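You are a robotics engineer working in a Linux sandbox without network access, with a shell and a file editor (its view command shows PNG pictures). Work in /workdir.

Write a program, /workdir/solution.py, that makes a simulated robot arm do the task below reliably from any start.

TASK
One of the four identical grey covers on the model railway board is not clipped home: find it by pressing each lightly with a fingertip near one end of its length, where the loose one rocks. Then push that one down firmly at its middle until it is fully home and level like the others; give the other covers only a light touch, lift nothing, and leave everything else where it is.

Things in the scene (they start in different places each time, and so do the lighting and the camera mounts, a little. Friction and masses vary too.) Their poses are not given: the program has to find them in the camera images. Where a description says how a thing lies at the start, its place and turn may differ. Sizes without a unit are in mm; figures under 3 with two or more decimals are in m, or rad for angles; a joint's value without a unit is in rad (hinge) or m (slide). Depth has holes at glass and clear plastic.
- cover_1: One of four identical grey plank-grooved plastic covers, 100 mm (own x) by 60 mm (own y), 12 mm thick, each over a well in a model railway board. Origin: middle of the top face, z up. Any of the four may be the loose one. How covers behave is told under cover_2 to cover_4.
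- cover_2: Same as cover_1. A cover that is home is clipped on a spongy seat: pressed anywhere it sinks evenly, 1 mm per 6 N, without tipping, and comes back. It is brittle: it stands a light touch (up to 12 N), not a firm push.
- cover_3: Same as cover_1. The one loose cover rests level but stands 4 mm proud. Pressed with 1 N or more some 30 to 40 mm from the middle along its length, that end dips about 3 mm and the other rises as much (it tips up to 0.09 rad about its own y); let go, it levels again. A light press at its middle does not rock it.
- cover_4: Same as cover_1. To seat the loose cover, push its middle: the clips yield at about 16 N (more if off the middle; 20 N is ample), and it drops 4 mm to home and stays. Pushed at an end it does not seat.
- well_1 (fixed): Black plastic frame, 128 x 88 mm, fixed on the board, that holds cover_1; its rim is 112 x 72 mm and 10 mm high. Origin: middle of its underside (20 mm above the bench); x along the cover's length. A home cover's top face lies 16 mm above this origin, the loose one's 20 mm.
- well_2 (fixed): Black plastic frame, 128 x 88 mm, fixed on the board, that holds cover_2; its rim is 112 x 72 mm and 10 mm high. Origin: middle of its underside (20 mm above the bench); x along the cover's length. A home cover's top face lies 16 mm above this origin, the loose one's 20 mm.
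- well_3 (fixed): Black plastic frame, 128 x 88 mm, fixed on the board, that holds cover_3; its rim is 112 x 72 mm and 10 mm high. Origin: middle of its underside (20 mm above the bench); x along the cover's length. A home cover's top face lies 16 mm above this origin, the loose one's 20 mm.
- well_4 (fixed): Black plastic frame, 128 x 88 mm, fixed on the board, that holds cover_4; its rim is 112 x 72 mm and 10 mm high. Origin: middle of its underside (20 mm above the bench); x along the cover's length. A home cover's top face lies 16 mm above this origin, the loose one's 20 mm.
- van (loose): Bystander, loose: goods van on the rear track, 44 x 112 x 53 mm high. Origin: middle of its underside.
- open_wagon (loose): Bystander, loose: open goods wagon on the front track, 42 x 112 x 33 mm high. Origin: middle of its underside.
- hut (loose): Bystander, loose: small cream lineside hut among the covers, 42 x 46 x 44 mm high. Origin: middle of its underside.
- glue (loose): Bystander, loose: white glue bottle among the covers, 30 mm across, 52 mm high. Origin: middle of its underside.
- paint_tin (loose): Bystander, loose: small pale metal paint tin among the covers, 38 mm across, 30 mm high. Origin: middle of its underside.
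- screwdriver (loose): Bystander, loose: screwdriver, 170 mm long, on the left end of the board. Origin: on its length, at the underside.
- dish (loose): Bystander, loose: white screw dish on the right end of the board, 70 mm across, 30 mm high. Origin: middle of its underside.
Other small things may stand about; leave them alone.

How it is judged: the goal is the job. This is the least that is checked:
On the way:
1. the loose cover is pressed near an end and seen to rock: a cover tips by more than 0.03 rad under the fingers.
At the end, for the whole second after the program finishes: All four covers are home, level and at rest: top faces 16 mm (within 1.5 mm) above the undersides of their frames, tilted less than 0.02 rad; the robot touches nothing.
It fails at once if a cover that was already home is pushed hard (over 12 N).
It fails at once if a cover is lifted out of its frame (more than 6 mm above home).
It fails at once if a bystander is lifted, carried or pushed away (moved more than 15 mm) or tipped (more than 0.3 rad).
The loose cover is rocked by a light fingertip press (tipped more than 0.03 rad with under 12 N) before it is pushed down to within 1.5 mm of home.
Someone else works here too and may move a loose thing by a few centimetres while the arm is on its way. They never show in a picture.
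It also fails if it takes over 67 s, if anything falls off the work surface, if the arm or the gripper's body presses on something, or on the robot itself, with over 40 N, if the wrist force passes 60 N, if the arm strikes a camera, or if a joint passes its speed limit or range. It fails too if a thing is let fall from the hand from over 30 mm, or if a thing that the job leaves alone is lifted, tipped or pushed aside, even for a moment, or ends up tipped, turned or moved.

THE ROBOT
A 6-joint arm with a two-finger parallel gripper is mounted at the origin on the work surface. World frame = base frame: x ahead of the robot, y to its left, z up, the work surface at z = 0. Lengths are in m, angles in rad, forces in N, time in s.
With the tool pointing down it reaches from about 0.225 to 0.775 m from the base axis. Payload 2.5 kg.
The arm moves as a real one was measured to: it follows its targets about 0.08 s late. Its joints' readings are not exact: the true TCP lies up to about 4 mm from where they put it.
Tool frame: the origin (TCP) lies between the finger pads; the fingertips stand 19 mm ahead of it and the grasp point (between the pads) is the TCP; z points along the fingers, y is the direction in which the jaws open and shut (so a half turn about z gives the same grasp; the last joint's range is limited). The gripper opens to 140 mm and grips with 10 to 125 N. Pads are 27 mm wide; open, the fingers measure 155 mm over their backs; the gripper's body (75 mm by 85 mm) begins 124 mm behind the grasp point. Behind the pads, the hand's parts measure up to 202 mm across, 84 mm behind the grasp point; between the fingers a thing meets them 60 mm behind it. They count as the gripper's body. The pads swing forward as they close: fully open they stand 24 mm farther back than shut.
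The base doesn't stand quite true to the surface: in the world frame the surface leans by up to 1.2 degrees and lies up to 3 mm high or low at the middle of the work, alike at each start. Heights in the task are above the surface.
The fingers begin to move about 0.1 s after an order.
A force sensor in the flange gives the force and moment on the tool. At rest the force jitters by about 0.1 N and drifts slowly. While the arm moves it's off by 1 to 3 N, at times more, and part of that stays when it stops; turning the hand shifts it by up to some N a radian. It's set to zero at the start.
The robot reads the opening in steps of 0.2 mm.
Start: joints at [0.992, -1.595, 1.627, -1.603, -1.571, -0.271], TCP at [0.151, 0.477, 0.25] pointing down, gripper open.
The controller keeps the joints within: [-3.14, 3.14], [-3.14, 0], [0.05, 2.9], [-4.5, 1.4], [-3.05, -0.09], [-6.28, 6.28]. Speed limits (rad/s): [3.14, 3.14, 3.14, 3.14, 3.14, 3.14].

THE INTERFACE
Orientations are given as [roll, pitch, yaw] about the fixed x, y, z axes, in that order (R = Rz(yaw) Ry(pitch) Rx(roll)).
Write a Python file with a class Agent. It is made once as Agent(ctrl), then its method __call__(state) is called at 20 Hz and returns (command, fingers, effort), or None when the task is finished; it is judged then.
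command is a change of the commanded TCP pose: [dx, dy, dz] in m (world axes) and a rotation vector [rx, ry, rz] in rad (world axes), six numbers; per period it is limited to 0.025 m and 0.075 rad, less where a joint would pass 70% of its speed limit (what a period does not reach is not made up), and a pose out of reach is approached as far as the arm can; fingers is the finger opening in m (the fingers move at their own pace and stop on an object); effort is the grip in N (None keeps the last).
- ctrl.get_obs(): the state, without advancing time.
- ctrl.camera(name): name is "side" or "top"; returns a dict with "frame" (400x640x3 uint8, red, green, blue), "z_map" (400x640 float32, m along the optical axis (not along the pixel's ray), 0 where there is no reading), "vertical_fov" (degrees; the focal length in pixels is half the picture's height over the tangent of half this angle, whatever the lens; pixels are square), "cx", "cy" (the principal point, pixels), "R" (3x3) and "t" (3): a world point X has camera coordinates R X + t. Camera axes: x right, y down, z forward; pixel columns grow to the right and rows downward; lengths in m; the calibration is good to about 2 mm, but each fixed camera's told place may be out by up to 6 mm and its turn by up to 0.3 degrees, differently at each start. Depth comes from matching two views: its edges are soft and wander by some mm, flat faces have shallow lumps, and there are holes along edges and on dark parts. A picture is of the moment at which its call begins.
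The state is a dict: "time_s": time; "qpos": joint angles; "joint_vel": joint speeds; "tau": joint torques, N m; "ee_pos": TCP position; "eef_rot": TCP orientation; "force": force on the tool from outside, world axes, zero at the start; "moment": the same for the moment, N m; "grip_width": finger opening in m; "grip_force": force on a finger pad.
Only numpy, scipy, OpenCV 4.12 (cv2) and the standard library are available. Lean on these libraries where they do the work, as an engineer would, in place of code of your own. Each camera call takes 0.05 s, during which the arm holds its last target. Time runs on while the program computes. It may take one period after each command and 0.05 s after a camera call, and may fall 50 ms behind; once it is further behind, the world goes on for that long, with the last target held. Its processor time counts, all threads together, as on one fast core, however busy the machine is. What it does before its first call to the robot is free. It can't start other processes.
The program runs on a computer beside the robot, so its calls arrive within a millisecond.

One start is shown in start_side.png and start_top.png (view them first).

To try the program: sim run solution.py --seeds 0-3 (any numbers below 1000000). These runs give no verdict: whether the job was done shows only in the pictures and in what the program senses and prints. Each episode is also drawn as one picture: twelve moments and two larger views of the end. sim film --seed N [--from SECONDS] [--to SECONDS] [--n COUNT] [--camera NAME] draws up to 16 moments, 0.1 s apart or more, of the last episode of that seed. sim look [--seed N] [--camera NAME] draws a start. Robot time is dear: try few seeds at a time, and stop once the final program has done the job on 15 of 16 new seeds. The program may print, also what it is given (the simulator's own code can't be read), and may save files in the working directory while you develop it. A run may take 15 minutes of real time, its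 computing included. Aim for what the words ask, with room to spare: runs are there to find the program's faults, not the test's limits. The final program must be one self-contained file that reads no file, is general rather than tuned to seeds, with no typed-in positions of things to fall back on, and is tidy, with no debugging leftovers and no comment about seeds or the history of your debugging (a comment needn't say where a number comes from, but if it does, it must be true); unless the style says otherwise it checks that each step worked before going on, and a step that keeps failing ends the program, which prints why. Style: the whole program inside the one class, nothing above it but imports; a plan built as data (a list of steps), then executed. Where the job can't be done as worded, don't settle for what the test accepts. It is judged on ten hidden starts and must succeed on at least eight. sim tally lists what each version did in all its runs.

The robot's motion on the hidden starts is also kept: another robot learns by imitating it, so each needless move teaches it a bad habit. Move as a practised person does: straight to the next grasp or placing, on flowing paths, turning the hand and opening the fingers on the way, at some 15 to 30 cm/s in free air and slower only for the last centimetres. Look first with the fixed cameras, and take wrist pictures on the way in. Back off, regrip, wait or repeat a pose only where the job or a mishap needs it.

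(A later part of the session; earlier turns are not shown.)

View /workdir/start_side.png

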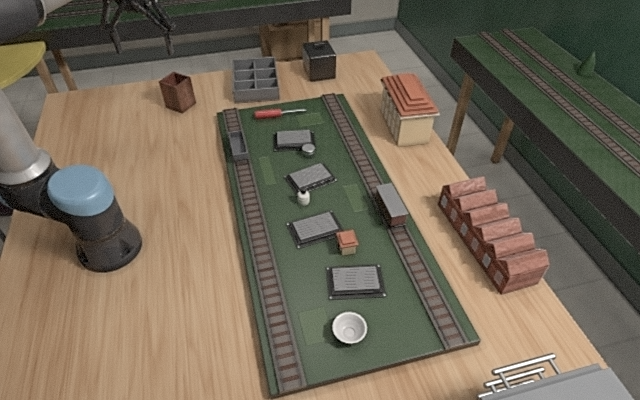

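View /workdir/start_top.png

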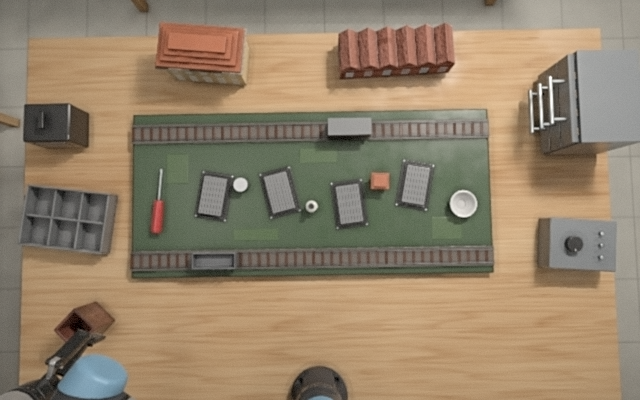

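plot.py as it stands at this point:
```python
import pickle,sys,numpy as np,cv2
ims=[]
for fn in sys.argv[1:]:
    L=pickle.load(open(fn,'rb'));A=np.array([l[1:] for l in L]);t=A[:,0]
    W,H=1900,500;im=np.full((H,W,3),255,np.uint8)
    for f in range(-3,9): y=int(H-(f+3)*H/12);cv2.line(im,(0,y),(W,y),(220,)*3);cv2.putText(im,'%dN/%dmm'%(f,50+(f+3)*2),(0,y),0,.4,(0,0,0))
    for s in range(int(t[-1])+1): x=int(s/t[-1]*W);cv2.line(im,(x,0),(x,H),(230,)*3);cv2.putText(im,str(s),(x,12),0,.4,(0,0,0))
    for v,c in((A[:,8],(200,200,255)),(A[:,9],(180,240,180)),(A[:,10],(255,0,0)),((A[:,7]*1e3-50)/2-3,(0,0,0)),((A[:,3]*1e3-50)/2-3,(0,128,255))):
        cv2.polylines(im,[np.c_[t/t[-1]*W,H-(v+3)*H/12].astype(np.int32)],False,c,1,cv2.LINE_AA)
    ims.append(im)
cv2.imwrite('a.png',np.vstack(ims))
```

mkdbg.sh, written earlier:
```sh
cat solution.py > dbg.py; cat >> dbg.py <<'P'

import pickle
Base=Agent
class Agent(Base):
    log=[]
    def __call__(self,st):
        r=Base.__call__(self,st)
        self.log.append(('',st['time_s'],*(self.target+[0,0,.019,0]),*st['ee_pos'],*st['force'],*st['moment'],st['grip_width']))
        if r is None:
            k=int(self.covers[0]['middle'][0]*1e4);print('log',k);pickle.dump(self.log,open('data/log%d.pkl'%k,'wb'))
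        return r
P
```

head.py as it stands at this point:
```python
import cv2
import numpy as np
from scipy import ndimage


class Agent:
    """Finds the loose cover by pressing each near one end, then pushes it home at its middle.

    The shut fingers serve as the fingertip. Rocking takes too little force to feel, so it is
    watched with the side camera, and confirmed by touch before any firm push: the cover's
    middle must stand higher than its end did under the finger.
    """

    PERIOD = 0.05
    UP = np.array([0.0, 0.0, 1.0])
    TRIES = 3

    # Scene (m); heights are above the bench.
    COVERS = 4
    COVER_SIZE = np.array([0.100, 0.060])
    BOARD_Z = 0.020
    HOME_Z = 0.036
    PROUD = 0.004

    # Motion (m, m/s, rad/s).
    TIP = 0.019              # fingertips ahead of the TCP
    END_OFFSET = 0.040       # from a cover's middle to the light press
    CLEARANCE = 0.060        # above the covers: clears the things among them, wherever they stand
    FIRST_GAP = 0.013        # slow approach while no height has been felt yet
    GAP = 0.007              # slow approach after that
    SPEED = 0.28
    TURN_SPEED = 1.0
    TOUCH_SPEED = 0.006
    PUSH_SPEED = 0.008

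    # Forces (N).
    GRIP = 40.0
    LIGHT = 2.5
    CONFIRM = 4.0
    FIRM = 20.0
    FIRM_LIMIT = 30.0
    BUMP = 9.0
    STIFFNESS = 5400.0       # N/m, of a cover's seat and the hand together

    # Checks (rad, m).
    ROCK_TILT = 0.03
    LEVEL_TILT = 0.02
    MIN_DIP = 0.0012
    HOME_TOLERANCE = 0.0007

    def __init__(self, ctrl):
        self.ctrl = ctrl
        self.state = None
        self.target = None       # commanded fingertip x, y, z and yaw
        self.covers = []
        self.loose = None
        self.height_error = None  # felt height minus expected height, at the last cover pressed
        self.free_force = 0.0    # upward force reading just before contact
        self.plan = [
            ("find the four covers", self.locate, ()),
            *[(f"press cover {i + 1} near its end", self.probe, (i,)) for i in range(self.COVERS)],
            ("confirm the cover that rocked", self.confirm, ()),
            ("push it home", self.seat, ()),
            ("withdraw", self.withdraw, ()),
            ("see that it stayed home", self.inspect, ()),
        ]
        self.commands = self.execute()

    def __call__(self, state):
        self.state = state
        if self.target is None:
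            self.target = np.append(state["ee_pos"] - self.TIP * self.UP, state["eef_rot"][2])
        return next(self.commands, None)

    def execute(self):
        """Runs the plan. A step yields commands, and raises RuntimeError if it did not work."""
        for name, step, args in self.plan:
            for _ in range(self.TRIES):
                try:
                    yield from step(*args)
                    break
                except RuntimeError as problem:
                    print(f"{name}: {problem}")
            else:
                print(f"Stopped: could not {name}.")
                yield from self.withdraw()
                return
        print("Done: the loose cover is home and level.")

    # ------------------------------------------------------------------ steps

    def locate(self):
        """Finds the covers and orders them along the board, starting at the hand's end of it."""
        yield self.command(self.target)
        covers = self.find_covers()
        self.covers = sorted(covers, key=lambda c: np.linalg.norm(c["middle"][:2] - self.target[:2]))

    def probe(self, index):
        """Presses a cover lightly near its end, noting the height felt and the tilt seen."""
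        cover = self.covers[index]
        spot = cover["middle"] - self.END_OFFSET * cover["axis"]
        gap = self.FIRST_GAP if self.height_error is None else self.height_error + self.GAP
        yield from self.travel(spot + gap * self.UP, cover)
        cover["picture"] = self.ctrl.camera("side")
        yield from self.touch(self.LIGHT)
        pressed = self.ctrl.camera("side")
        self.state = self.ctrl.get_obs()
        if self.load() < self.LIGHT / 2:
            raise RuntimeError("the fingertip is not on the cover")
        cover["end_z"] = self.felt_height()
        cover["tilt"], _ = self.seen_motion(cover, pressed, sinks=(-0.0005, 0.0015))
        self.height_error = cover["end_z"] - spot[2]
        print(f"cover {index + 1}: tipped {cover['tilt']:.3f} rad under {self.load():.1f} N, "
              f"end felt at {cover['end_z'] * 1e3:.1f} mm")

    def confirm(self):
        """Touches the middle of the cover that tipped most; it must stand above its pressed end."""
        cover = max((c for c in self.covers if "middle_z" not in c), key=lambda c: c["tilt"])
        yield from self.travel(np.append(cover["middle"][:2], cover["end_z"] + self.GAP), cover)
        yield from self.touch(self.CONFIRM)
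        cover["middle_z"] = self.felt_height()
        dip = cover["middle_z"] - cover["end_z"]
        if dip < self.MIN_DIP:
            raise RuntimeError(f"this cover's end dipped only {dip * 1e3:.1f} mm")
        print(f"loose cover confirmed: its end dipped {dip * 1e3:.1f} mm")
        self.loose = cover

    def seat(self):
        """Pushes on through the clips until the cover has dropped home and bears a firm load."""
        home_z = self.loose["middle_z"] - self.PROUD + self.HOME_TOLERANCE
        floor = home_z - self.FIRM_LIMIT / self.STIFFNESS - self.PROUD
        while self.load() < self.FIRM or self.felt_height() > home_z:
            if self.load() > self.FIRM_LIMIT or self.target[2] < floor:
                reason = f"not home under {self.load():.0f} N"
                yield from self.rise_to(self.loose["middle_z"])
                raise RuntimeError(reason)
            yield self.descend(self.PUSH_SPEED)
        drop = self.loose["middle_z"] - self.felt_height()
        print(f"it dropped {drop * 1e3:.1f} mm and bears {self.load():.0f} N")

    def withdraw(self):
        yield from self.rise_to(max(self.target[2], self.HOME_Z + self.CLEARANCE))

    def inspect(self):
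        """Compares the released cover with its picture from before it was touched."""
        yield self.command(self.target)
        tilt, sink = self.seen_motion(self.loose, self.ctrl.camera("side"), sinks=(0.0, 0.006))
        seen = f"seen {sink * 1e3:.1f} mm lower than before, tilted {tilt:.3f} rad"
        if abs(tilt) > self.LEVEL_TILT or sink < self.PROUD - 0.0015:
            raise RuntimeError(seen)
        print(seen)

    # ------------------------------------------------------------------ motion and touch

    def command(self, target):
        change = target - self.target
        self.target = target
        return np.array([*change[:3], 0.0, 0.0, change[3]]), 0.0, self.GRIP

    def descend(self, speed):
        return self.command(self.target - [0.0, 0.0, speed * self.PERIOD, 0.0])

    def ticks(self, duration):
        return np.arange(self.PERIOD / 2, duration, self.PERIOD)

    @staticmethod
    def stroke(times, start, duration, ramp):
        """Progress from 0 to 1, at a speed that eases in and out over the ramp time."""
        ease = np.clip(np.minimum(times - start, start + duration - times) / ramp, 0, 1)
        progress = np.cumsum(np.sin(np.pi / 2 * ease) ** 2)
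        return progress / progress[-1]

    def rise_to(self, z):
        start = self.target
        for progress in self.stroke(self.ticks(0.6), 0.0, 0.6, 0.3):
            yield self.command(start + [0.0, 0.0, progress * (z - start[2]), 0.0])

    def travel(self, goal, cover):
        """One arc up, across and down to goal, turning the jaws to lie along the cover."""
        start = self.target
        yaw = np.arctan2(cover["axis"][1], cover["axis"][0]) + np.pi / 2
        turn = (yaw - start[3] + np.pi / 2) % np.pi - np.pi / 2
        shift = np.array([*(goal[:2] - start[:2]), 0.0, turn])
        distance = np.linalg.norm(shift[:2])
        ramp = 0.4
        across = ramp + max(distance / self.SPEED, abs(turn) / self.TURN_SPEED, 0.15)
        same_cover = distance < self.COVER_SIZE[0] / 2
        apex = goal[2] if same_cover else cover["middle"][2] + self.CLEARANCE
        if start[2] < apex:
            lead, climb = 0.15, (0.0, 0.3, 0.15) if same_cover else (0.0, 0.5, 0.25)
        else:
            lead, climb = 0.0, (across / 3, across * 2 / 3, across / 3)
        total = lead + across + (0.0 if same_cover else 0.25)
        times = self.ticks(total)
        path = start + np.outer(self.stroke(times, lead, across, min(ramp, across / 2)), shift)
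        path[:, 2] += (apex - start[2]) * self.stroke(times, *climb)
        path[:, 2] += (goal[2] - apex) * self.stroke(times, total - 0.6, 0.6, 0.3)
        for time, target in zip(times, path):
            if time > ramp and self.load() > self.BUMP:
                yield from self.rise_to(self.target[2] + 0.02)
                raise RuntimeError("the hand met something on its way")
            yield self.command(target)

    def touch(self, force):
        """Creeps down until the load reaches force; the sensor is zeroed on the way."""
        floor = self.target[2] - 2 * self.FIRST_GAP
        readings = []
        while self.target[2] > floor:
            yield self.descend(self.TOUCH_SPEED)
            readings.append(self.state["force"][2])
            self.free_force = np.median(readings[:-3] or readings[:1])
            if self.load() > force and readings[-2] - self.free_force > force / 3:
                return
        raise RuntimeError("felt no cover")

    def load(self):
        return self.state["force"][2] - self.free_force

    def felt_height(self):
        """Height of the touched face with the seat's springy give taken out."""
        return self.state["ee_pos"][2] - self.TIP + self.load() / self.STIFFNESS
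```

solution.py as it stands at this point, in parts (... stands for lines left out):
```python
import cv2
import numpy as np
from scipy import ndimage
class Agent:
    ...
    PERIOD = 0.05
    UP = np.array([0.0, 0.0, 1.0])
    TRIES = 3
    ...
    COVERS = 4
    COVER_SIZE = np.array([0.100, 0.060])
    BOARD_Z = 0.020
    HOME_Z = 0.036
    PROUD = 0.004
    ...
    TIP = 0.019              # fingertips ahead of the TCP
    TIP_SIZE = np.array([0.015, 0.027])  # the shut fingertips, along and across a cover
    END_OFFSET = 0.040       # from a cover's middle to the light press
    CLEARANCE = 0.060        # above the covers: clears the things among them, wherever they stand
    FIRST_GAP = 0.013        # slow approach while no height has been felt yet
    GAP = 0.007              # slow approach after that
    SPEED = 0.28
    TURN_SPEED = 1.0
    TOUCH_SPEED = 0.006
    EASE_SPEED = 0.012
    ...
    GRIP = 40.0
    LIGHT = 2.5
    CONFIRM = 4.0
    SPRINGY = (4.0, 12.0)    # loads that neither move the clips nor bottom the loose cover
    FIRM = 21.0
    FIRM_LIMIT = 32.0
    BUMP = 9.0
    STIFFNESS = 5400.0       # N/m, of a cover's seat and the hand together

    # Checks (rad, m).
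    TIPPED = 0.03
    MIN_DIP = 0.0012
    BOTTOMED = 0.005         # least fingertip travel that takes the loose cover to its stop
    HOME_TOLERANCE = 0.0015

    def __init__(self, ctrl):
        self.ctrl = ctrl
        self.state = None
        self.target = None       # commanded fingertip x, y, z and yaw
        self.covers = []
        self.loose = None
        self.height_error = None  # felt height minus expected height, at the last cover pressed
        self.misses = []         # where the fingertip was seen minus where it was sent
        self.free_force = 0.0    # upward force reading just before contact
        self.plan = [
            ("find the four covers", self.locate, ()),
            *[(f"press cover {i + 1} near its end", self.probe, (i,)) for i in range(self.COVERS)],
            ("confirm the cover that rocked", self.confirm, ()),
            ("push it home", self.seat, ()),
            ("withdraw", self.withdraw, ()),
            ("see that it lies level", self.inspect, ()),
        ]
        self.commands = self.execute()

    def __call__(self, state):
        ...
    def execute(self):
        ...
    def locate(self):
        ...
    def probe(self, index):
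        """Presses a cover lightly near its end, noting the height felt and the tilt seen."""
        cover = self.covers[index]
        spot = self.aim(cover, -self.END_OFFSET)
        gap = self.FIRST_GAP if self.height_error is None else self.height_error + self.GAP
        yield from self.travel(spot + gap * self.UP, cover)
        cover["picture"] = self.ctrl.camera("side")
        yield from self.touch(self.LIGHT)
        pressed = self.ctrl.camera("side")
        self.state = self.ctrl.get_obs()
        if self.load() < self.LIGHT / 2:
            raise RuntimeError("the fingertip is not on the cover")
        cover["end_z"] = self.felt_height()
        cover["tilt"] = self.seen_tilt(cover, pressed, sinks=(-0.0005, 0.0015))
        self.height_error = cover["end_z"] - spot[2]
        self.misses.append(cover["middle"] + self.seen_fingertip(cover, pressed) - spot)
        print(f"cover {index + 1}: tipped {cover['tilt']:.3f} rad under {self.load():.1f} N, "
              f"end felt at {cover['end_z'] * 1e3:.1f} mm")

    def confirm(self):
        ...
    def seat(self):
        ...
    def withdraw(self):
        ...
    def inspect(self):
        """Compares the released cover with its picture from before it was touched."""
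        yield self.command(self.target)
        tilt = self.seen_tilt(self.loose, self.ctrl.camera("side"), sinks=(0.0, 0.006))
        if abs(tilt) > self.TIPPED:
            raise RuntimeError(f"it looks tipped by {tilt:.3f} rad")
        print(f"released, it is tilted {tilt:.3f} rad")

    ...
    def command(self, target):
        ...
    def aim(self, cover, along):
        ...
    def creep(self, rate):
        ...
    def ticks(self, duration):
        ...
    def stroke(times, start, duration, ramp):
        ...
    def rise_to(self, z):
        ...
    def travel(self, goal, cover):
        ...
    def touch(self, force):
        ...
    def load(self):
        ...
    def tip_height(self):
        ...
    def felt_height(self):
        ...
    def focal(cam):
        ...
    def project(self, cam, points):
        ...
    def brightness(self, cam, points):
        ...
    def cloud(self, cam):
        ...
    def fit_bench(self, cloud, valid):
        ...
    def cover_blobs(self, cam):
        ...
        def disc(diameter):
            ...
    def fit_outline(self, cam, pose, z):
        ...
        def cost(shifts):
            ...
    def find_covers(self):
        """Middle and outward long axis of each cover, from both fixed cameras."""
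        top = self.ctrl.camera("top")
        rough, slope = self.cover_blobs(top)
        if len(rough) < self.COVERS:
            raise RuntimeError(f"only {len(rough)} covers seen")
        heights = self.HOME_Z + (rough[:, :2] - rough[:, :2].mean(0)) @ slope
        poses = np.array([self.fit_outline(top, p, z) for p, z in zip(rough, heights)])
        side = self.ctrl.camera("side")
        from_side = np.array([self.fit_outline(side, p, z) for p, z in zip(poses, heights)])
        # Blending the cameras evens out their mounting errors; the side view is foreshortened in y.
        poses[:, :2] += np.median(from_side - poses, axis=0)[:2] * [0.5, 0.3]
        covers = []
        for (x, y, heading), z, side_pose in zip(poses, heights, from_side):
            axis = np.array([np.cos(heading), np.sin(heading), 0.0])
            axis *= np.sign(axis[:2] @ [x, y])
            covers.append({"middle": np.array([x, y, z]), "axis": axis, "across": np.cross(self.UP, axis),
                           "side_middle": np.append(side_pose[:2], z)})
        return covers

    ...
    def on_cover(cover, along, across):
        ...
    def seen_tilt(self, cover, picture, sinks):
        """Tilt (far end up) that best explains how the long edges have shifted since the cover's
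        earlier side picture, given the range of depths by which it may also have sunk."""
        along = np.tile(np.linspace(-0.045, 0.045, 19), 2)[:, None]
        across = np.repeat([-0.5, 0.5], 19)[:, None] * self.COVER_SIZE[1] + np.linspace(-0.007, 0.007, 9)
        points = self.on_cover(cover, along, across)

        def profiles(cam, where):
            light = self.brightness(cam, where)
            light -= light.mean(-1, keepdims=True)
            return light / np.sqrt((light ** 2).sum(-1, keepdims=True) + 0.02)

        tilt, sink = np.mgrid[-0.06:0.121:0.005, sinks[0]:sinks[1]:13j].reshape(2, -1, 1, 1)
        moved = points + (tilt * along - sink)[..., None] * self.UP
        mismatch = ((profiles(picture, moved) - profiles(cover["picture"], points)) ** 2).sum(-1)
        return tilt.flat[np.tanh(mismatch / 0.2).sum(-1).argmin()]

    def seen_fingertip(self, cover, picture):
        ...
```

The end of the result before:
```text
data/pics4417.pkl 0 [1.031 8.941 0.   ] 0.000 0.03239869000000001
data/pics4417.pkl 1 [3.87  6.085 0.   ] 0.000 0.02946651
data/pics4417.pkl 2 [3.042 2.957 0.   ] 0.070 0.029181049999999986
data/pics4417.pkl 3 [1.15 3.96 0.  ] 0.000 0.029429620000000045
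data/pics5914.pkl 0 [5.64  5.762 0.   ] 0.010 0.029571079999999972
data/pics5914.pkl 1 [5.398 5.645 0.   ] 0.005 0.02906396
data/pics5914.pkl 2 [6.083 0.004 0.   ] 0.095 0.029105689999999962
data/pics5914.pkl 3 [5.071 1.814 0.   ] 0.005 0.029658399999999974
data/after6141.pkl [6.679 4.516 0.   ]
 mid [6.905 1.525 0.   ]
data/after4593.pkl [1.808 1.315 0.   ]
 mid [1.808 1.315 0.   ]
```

```bash
cd /workdir; sh mkdbg.sh; sed -i "s/print('log',k)/print('log',k,np.round(np.array(self.misses)[:,:2]*1e3).tolist())/" dbg.py; sim run dbg.py --seeds 2,6,7,8 | tee out.txt; python3 plot.py $(grep -o 'log [0-9]*' out.txt | sed 's/log /data\/log/;s/$/.pkl/' | head -3)
```

View /workdir/a.png

```text
seed 2: ran (20.81 s, 0.21 s of it while the program computed)
  peaks (forces smoothed over 0.04 s; joint_speed as a share of its limit): {'wrist_N': 24.56, 'joint_speed': 0.25}
  printed:
    cover 1: tipped 0.060 rad under 3.8 N, end felt at 39.4 mm
    cover 2: tipped 0.000 rad under 4.1 N, end felt at 37.2 mm
    cover 3: tipped -0.010 rad under 4.4 N, end felt at 37.2 mm
    cover 4: tipped 0.000 rad under 4.2 N, end felt at 37.3 mm
    loose cover confirmed: its end dipped 2.2 mm
    it dropped 2.77 mm of the 4 mm it stood proud
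    released, it is tilted 0.005 rad
    Done: the loose cover is seated.
    log 6141 [[7.0, 9.0], [8.0, 8.0], [10.0, 6.0], [10.0, 4.0]]
seed 6: ran (19.88 s, 0.23 s of it while the program computed)
  peaks (forces smoothed over 0.04 s; joint_speed as a share of its limit): {'wrist_N': 26.63, 'joint_speed': 0.29}
  printed:
    cover 1: tipped -0.005 rad under 4.7 N, end felt at 37.6 mm
    cover 2: tipped 0.080 rad under 3.6 N, end felt at 38.4 mm
    cover 3: tipped -0.005 rad under 3.8 N, end felt at 37.3 mm
    cover 4: tipped 0.000 rad under 3.7 N, end felt at 37.3 mm
    loose cover confirmed: its end dipped 2.9 mm
    it dropped 2.64 mm of the 4 mm it stood proud
    released, it is tilted 0.000 rad
    Done: the loose cover is seated.
    log 5365 [[3.0, 7.0], [2.0, 3.0], [8.0, 5.0], [9.0, 3.0]]
seed 7: ran (20.62 s, 0.23 s of it while the program computed)
  peaks (forces smoothed over 0.04 s; joint_speed as a share of its limit): {'wrist_N': 23.7, 'joint_speed': 0.32}
  printed:
    cover 1: tipped 0.075 rad under 3.7 N, end felt at 38.5 mm
    cover 2: tipped 0.005 rad under 4.0 N, end felt at 37.4 mm
    cover 3: tipped 0.000 rad under 3.9 N, end felt at 37.3 mm
    cover 4: tipped 0.000 rad under 3.7 N, end felt at 37.6 mm
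    loose cover confirmed: its end dipped 3.0 mm
    it dropped 2.78 mm of the 4 mm it stood proud
    released, it is tilted -0.010 rad
    Done: the loose cover is seated.
    log 5815 [[-3.0, 2.0], [-1.0, 2.0], [0.0, 1.0], [1.0, 0.0]]
seed 8: ran (20.27 s, 0.23 s of it while the program computed)
  peaks (forces smoothed over 0.04 s; joint_speed as a share of its limit): {'wrist_N': 25.46, 'joint_speed': 0.25}
  printed:
    cover 1: tipped 0.080 rad under 3.9 N, end felt at 38.9 mm
    cover 2: tipped 0.005 rad under 3.8 N, end felt at 37.7 mm
    cover 3: tipped 0.000 rad under 3.9 N, end felt at 37.6 mm
    cover 4: tipped 0.000 rad under 3.6 N, end felt at 37.3 mm
    loose cover confirmed: its end dipped 2.8 mm
    it dropped 2.77 mm of the 4 mm it stood proud
    released, it is tilted -0.025 rad
    Done: the loose cover is seated.
    log 5154 [[5.0, 1.0], [5.0, 2.0], [5.0, 0.0], [7.0, -1.0]]
seed 2 drawn, picture: /workdir/pics/film_23_2.png
seed 6 drawn, picture: /workdir/pics/film_23_6.png
seed 7 drawn, picture: /workdir/pics/film_23_7.png
seed 8 drawn, picture: /workdir/pics/film_23_8.png
4 run
```

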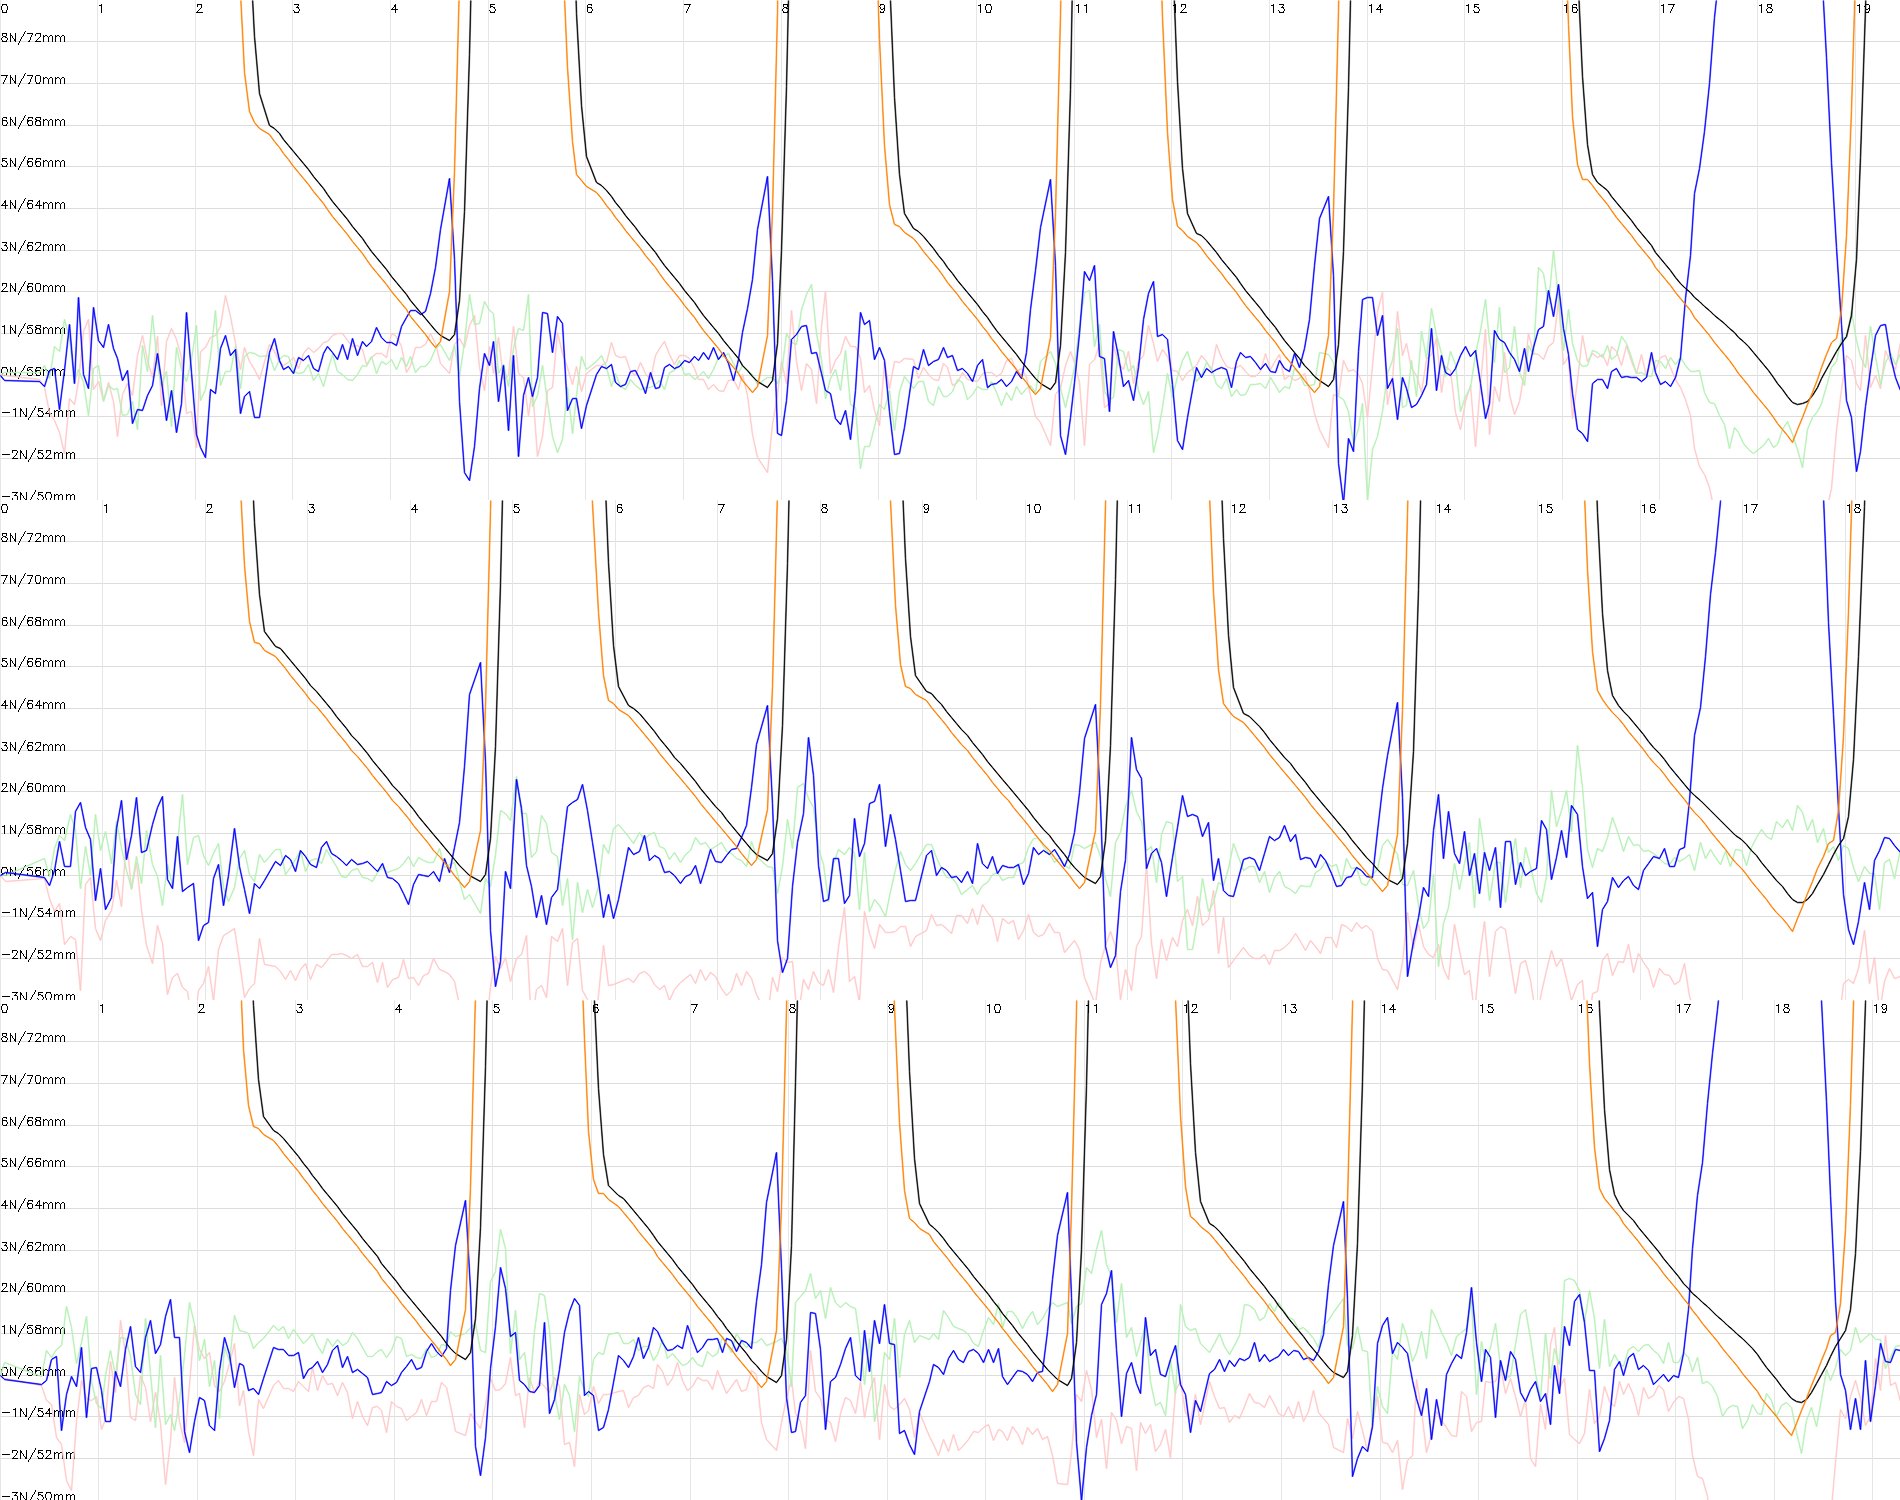

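```bash
cd /workdir; cat solution.py > dbg.py; cat >> dbg.py <<'P'

import pickle
Base=Agent
class Agent(Base):
    def __init__(self,ctrl):
        Base.__init__(self,ctrl);self.pics={'start':ctrl.camera('side')}
        self.plan.insert(6,('m',self.mid,()));self.plan.append(('e',self.end,()))
    def seen_fingertip(self,c,p):
        c['pressed']=p;return Base.seen_fingertip(self,c,p)
    def mid(self):
        self.pics['mid']=self.ctrl.camera('side');yield self.command(self.target)
    def end(self):
        for k in range(3):
            for i in range(4): yield self.command(self.target)
            self.pics['e%d'%k]=self.ctrl.camera('side')
        k=[c is self.loose for c in self.covers].index(True)
        pickle.dump((self.pics,self.covers,k,self.misses),open('data/full%d.pkl'%int(self.covers[0]['middle'][0]*1e4),'wb'))
P
sim run dbg.py --seeds 6,8,9 | grep -v '^ *cover [1-4]'
cat > t3.py <<'E'
import pickle,glob,numpy as np,cv2
from solution import Agent
np.set_printoptions(suppress=True,precision=3,linewidth=150)
a=Agent(None);rows=[]
for fn in sorted(glob.glob('data/full*')):
    P,cs,k,m=pickle.load(open(fn,'rb'));c=cs[k]
    a.END_OFFSET=0;print(fn,k,np.array(m)[:,0]*1e3,'mid',a.seen_fingertip(c,P['mid'])*1e3)
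    a.END_OFFSET=.04;print([round(a.seen_fingertip(q,q['pressed'])@q['axis']*1e3) for q in cs])
    print(np.array([a.seen_tilt(c,P['e%d'%i],(0,.006)) for i in range(3)]),np.array([a.seen_tilt({**c,'picture':P['start']},P['e%d'%i],(0,.006)) for i in range(3)]))
    def crop(q,cam):
        v,u=a.project(cam,q['side_middle']);v=int(v);u=int(u)
        return cv2.resize(cam['frame'][v-22:v+20,u-33:u+33,::-1],None,fx=7,fy=7,interpolation=cv2.INTER_CUBIC)
    rows+=[np.hstack([crop(q,q['pressed']) for q in cs]),np.hstack([crop(c,x) for x in(P['start'],c['picture'],P['mid'],P['e0'])])]
cv2.imwrite('a.png',np.vstack(rows))
E
python3 t3.py
```

View /workdir/a.png

```text
seed 6: ran (20.78 s, 0.23 s of it while the program computed)
  peaks (forces smoothed over 0.04 s; joint_speed as a share of its limit): {'wrist_N': 29.07, 'joint_speed': 0.29}
  printed:
    loose cover confirmed: its end dipped 3.0 mm
    it dropped 2.64 mm of the 4 mm it stood proud
    released, it is tilted 0.000 rad
    Done: the loose cover is seated.
seed 8: ran (21.17 s, 0.23 s of it while the program computed)
  peaks (forces smoothed over 0.04 s; joint_speed as a share of its limit): {'wrist_N': 25.75, 'joint_speed': 0.26}
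  printed:
    loose cover confirmed: its end dipped 2.8 mm
    it dropped 2.73 mm of the 4 mm it stood proud
    released, it is tilted -0.030 rad
    Done: the loose cover is seated.
seed 9: ran (20.07 s, 0.22 s of it while the program computed)
  peaks (forces smoothed over 0.04 s; joint_speed as a share of its limit): {'wrist_N': 25.01, 'joint_speed': 0.32}
  printed:
    loose cover confirmed: its end dipped 3.2 mm
    it dropped 3.02 mm of the 4 mm it stood proud
    released, it is tilted 0.000 rad
    Done: the loose cover is seated.
seed 6 drawn, picture: /workdir/pics/film_26_6.png
seed 8 drawn, picture: /workdir/pics/film_26_8.png
seed 9 drawn, picture: /workdir/pics/film_26_9.png
3 run
data/full4756.pkl 1 [3.24  1.967 4.128 5.113] mid [0.566 3.111 0.   ]
[-35, -42, -38, -38]
[0. 0. 0.] [0. 0. 0.]
data/full5151.pkl 0 [5.034 5.166 6.167 5.809] mid [-0.925  2.036  0.   ]
[-35, -40, -39, -39]
[-0.03 -0.03 -0.03] [0.005 0.    0.   ]
data/full5365.pkl 1 [3.691 2.458 8.058 9.654] mid [-2.967 -0.447  0.   ]
[-35, -42, -35, -34]
[ 0.    -0.005  0.005] [-0.005 -0.01  -0.005]
```

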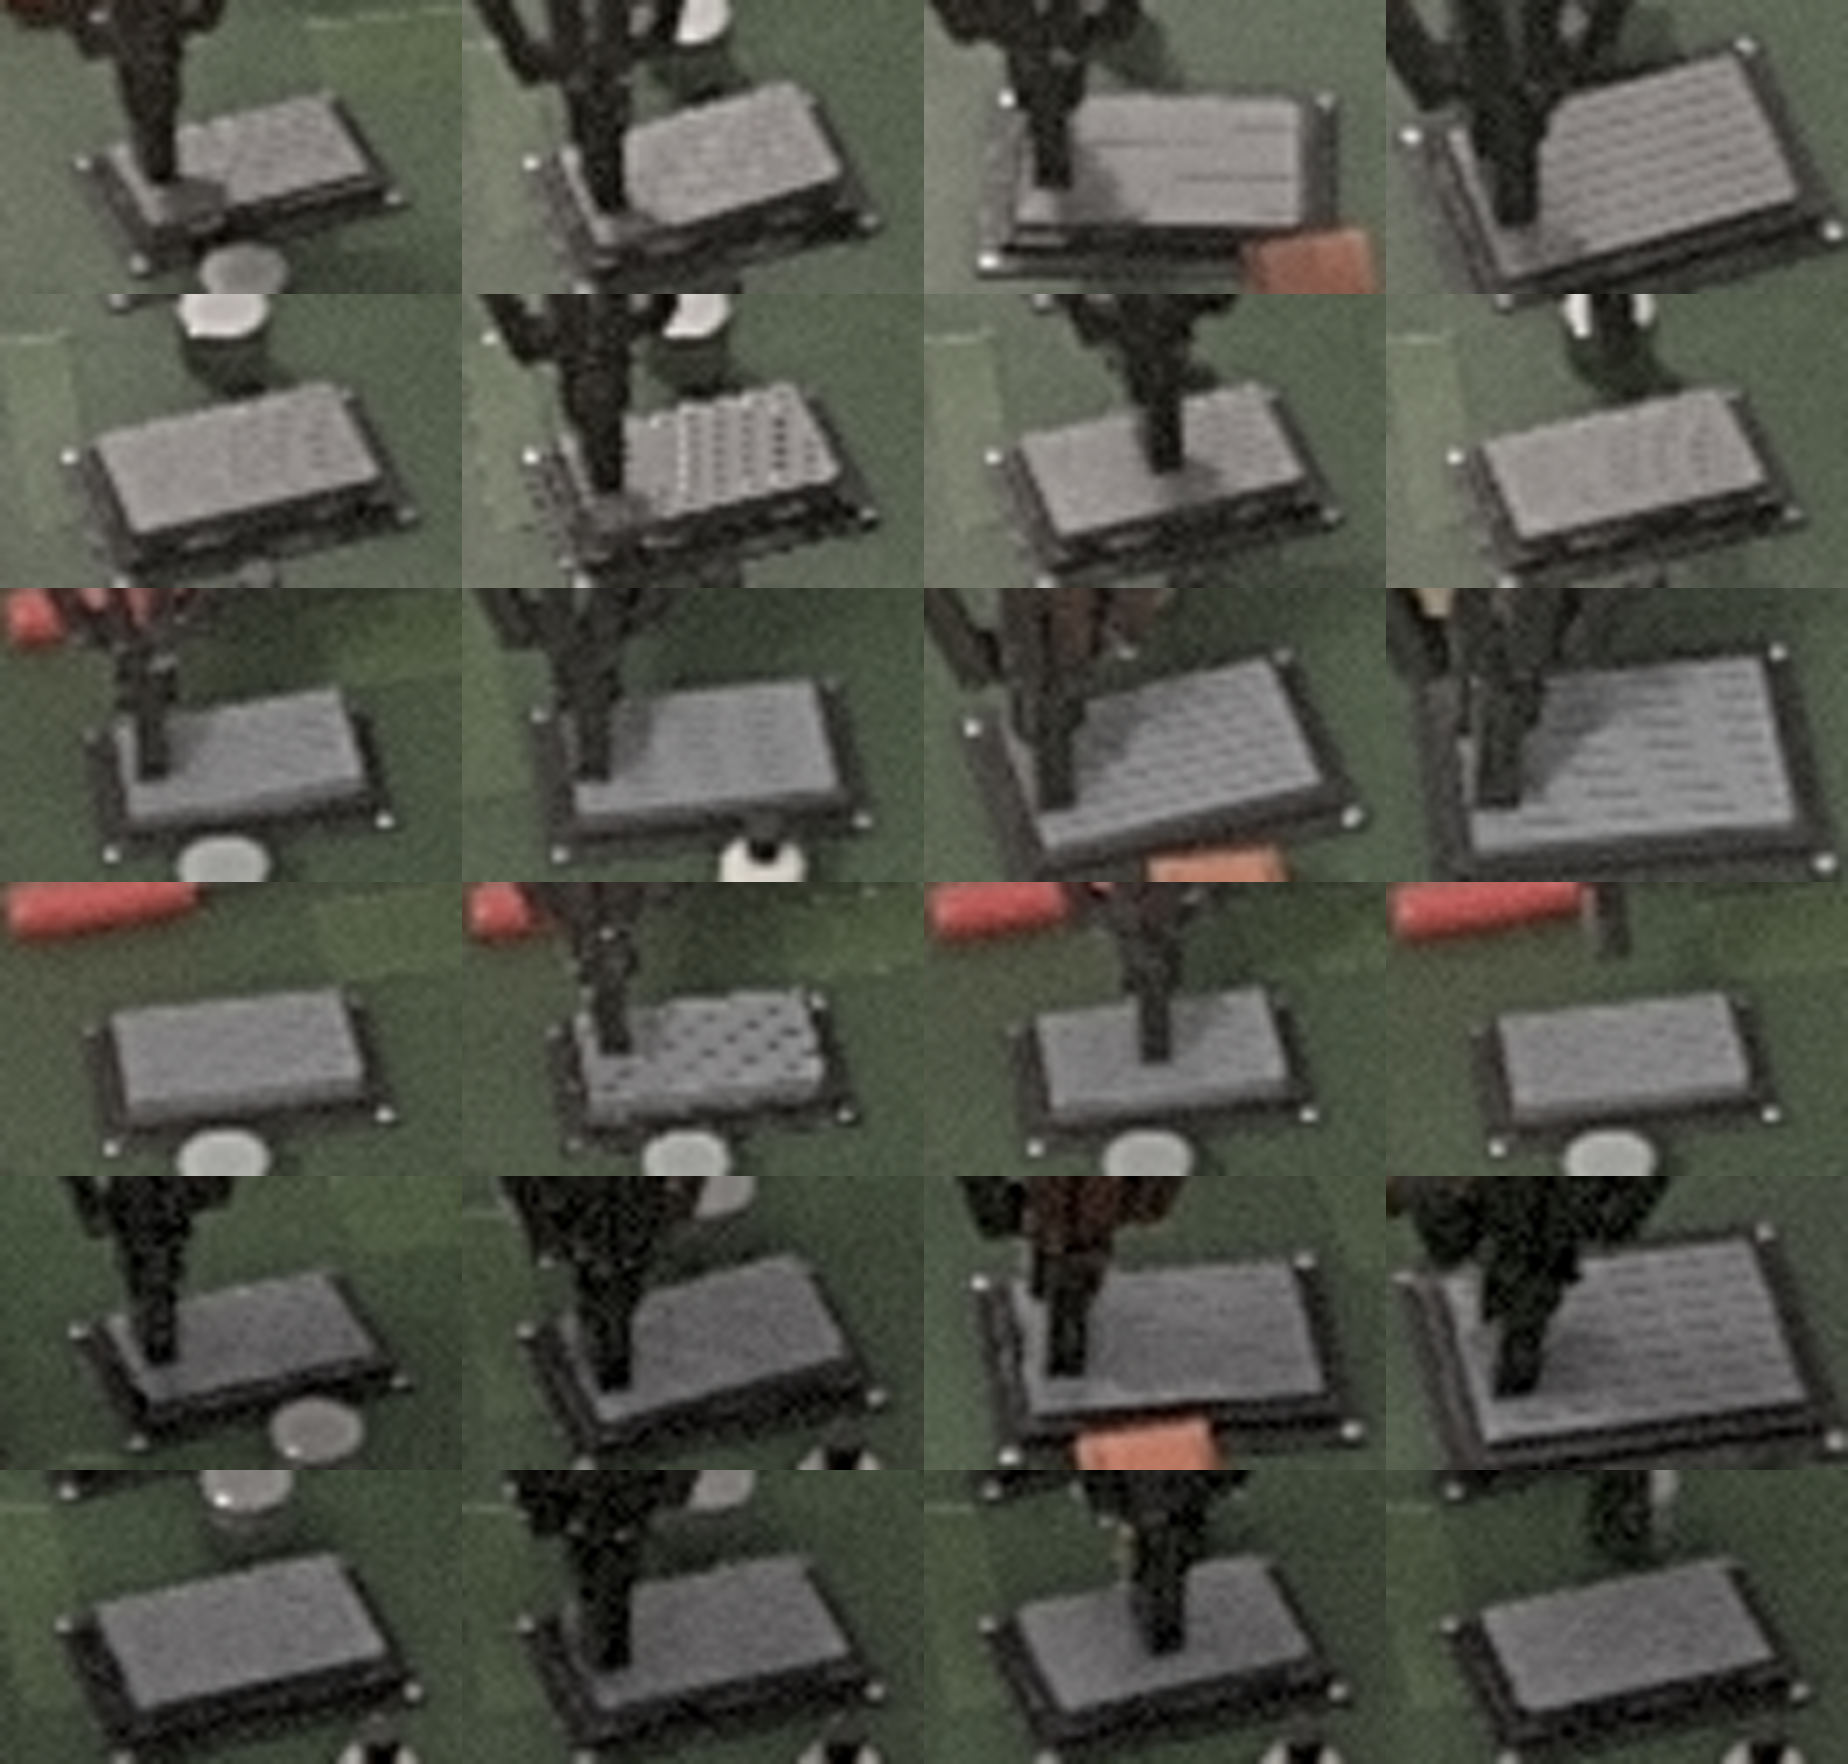

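```bash
cd /workdir; python3 - <<'E'
s=open('solution.py').read()
def rep(a,b):
    global s
    assert s.count(a)==1,a
    s=s.replace(a,b)
rep('        cover["picture"] = self.ctrl.camera("side")\n','')
rep('profiles(cover["picture"], points)','profiles(self.first_picture, points)')
rep('        side = self.ctrl.camera("side")\n','        self.first_picture = side = self.ctrl.camera("side")\n')
rep('        self.loose = None\n','        self.loose = None\n        self.first_picture = None  # side view of the untouched covers\n')
rep('''shifted since the cover's
        earlier side picture, given the range of depths by which it may also have sunk."""''','''shifted since the first
        side picture, given the range of depths by which the cover may also have sunk."""''')
rep("    TIPPED = 0.03\n","    LEVEL_TILT = 0.02\n");rep("self.TIPPED","self.LEVEL_TILT + 1e-9")
rep("self.LEVEL_TILT + 1e-9","self.LEVEL_TILT")
open('solution.py','w').write(s)
import pickle,glob,numpy as np
from solution import Agent
np.set_printoptions(suppress=True,precision=3,linewidth=150)
a=Agent(None)
for fn in sorted(glob.glob('data/full*')):
    P,cs,k,m=pickle.load(open(fn,'rb'));a.first_picture=P['start']
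    print(k,np.array([a.seen_tilt(q,q['pressed'],(-.0005,.0015)) for q in cs]))
E
sim run solution.py --seeds 100-107
```

```text
1 [-0.005  0.07  -0.01   0.   ]
0 [0.095 0.015 0.02  0.01 ]
1 [ 0.     0.075  0.    -0.01 ]
seed 100: ran (18.08 s, 0.23 s of it while the program computed)
  peaks (forces smoothed over 0.04 s; joint_speed as a share of its limit): {'wrist_N': 22.9, 'joint_speed': 0.3}
  printed:
    cover 1: tipped -0.005 rad under 3.5 N, end felt at 37.6 mm
    cover 2: tipped 0.000 rad under 4.2 N, end felt at 37.3 mm
    cover 3: tipped -0.005 rad under 4.2 N, end felt at 37.3 mm
    cover 4: tipped 0.085 rad under 4.1 N, end felt at 38.1 mm
    loose cover confirmed: its end dipped 3.1 mm
    it dropped 2.76 mm of the 4 mm it stood proud
    released, it is tilted -0.010 rad
    Done: the loose cover is seated.
seed 101: ran (18.8 s, 0.25 s of it while the program computed)
  peaks (forces smoothed over 0.04 s; joint_speed as a share of its limit): {'wrist_N': 24.73, 'joint_speed': 0.23}
  printed:
    cover 1: tipped 0.005 rad under 3.6 N, end felt at 37.9 mm
    cover 2: tipped 0.010 rad under 3.9 N, end felt at 37.5 mm
    cover 3: tipped 0.070 rad under 4.0 N, end felt at 38.1 mm
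    cover 4: tipped 0.010 rad under 4.1 N, end felt at 37.4 mm
    loose cover confirmed: its end dipped 2.8 mm
    it dropped 2.61 mm of the 4 mm it stood proud
    released, it is tilted -0.015 rad
    Done: the loose cover is seated.
seed 102: ran (18.13 s, 0.23 s of it while the program computed)
  peaks (forces smoothed over 0.04 s; joint_speed as a share of its limit): {'wrist_N': 25.7, 'joint_speed': 0.25}
  printed:
    cover 1: tipped 0.005 rad under 3.5 N, end felt at 37.4 mm
    cover 2: tipped 0.000 rad under 3.6 N, end felt at 37.3 mm
    cover 3: tipped 0.005 rad under 3.3 N, end felt at 37.2 mm
    cover 4: tipped 0.090 rad under 4.0 N, end felt at 38.5 mm
    loose cover confirmed: its end dipped 2.9 mm
    it dropped 2.68 mm of the 4 mm it stood proud
    released, it is tilted 0.000 rad
    Done: the loose cover is seated.
seed 103: ran (19.42 s, 0.23 s of it while the program computed)
  peaks (forces smoothed over 0.04 s; joint_speed as a share of its limit): {'wrist_N': 28.0, 'joint_speed': 0.31}
  printed:
    cover 1: tipped -0.005 rad under 4.2 N, end felt at 37.7 mm
    cover 2: tipped 0.090 rad under 4.5 N, end felt at 38.4 mm
    cover 3: tipped 0.000 rad under 4.7 N, end felt at 37.4 mm
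    cover 4: tipped 0.000 rad under 3.9 N, end felt at 37.4 mm
    loose cover confirmed: its end dipped 3.1 mm
    it dropped 2.89 mm of the 4 mm it stood proud
    released, it is tilted 0.000 rad
    Done: the loose cover is seated.
seed 104: ran (18.69 s, 0.19 s of it while the program computed)
  peaks (forces smoothed over 0.04 s; joint_speed as a share of its limit): {'wrist_N': 28.33, 'joint_speed': 0.27}
  printed:
    cover 1: tipped -0.005 rad under 3.9 N, end felt at 37.9 mm
    cover 2: tipped 0.045 rad under 3.8 N, end felt at 37.5 mm
    cover 3: tipped 0.095 rad under 4.5 N, end felt at 38.5 mm
    cover 4: tipped 0.015 rad under 4.4 N, end felt at 37.8 mm
    loose cover confirmed: its end dipped 3.1 mm
    it dropped 2.89 mm of the 4 mm it stood proud
    released, it is tilted -0.005 rad
    Done: the loose cover is seated.
seed 105: ran (18.49 s, 0.19 s of it while the program computed)
  peaks (forces smoothed over 0.04 s; joint_speed as a share of its limit): {'wrist_N': 28.14, 'joint_speed': 0.28}
  printed:
    cover 1: tipped 0.005 rad under 3.4 N, end felt at 37.8 mm
    cover 2: tipped 0.005 rad under 3.8 N, end felt at 37.7 mm
    cover 3: tipped 0.075 rad under 3.9 N, end felt at 38.4 mm
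    cover 4: tipped -0.005 rad under 4.0 N, end felt at 37.5 mm
    loose cover confirmed: its end dipped 3.1 mm
    it dropped 2.75 mm of the 4 mm it stood proud
    released, it is tilted 0.000 rad
    Done: the loose cover is seated.
seed 106: ran (17.64 s, 0.24 s of it while the program computed)
  peaks (forces smoothed over 0.04 s; joint_speed as a share of its limit): {'wrist_N': 26.65, 'joint_speed': 0.32}
  printed:
    cover 1: tipped 0.010 rad under 3.9 N, end felt at 38.0 mm
    cover 2: tipped 0.000 rad under 3.4 N, end felt at 37.7 mm
    cover 3: tipped -0.005 rad under 3.7 N, end felt at 37.9 mm
    cover 4: tipped 0.065 rad under 3.8 N, end felt at 38.9 mm
    loose cover confirmed: its end dipped 2.8 mm
    it dropped 2.79 mm of the 4 mm it stood proud
    released, it is tilted 0.000 rad
    Done: the loose cover is seated.
seed 107: ran (20.52 s, 0.23 s of it while the program computed)
  peaks (forces smoothed over 0.04 s; joint_speed as a share of its limit): {'wrist_N': 26.8, 'joint_speed': 0.3}
  printed:
    cover 1: tipped 0.070 rad under 3.9 N, end felt at 38.5 mm
    cover 2: tipped -0.015 rad under 3.8 N, end felt at 37.3 mm
    cover 3: tipped -0.005 rad under 4.0 N, end felt at 37.4 mm
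    cover 4: tipped -0.005 rad under 3.6 N, end felt at 37.5 mm
    loose cover confirmed: its end dipped 2.9 mm
    it dropped 2.89 mm of the 4 mm it stood proud
    released, it is tilted -0.005 rad
    Done: the loose cover is seated.
seed 100 drawn, picture: /workdir/pics/film_34_100.png
seed 101 drawn, picture: /workdir/pics/film_34_101.png
seed 102 drawn, picture: /workdir/pics/film_34_102.png
seed 103 drawn, picture: /workdir/pics/film_34_103.png
seed 104 drawn, picture: /workdir/pics/film_34_104.png
seed 105 drawn, picture: /workdir/pics/film_34_105.png
seed 106 drawn, picture: /workdir/pics/film_34_106.png
seed 107 drawn, picture: /workdir/pics/film_34_107.png
8 run
```

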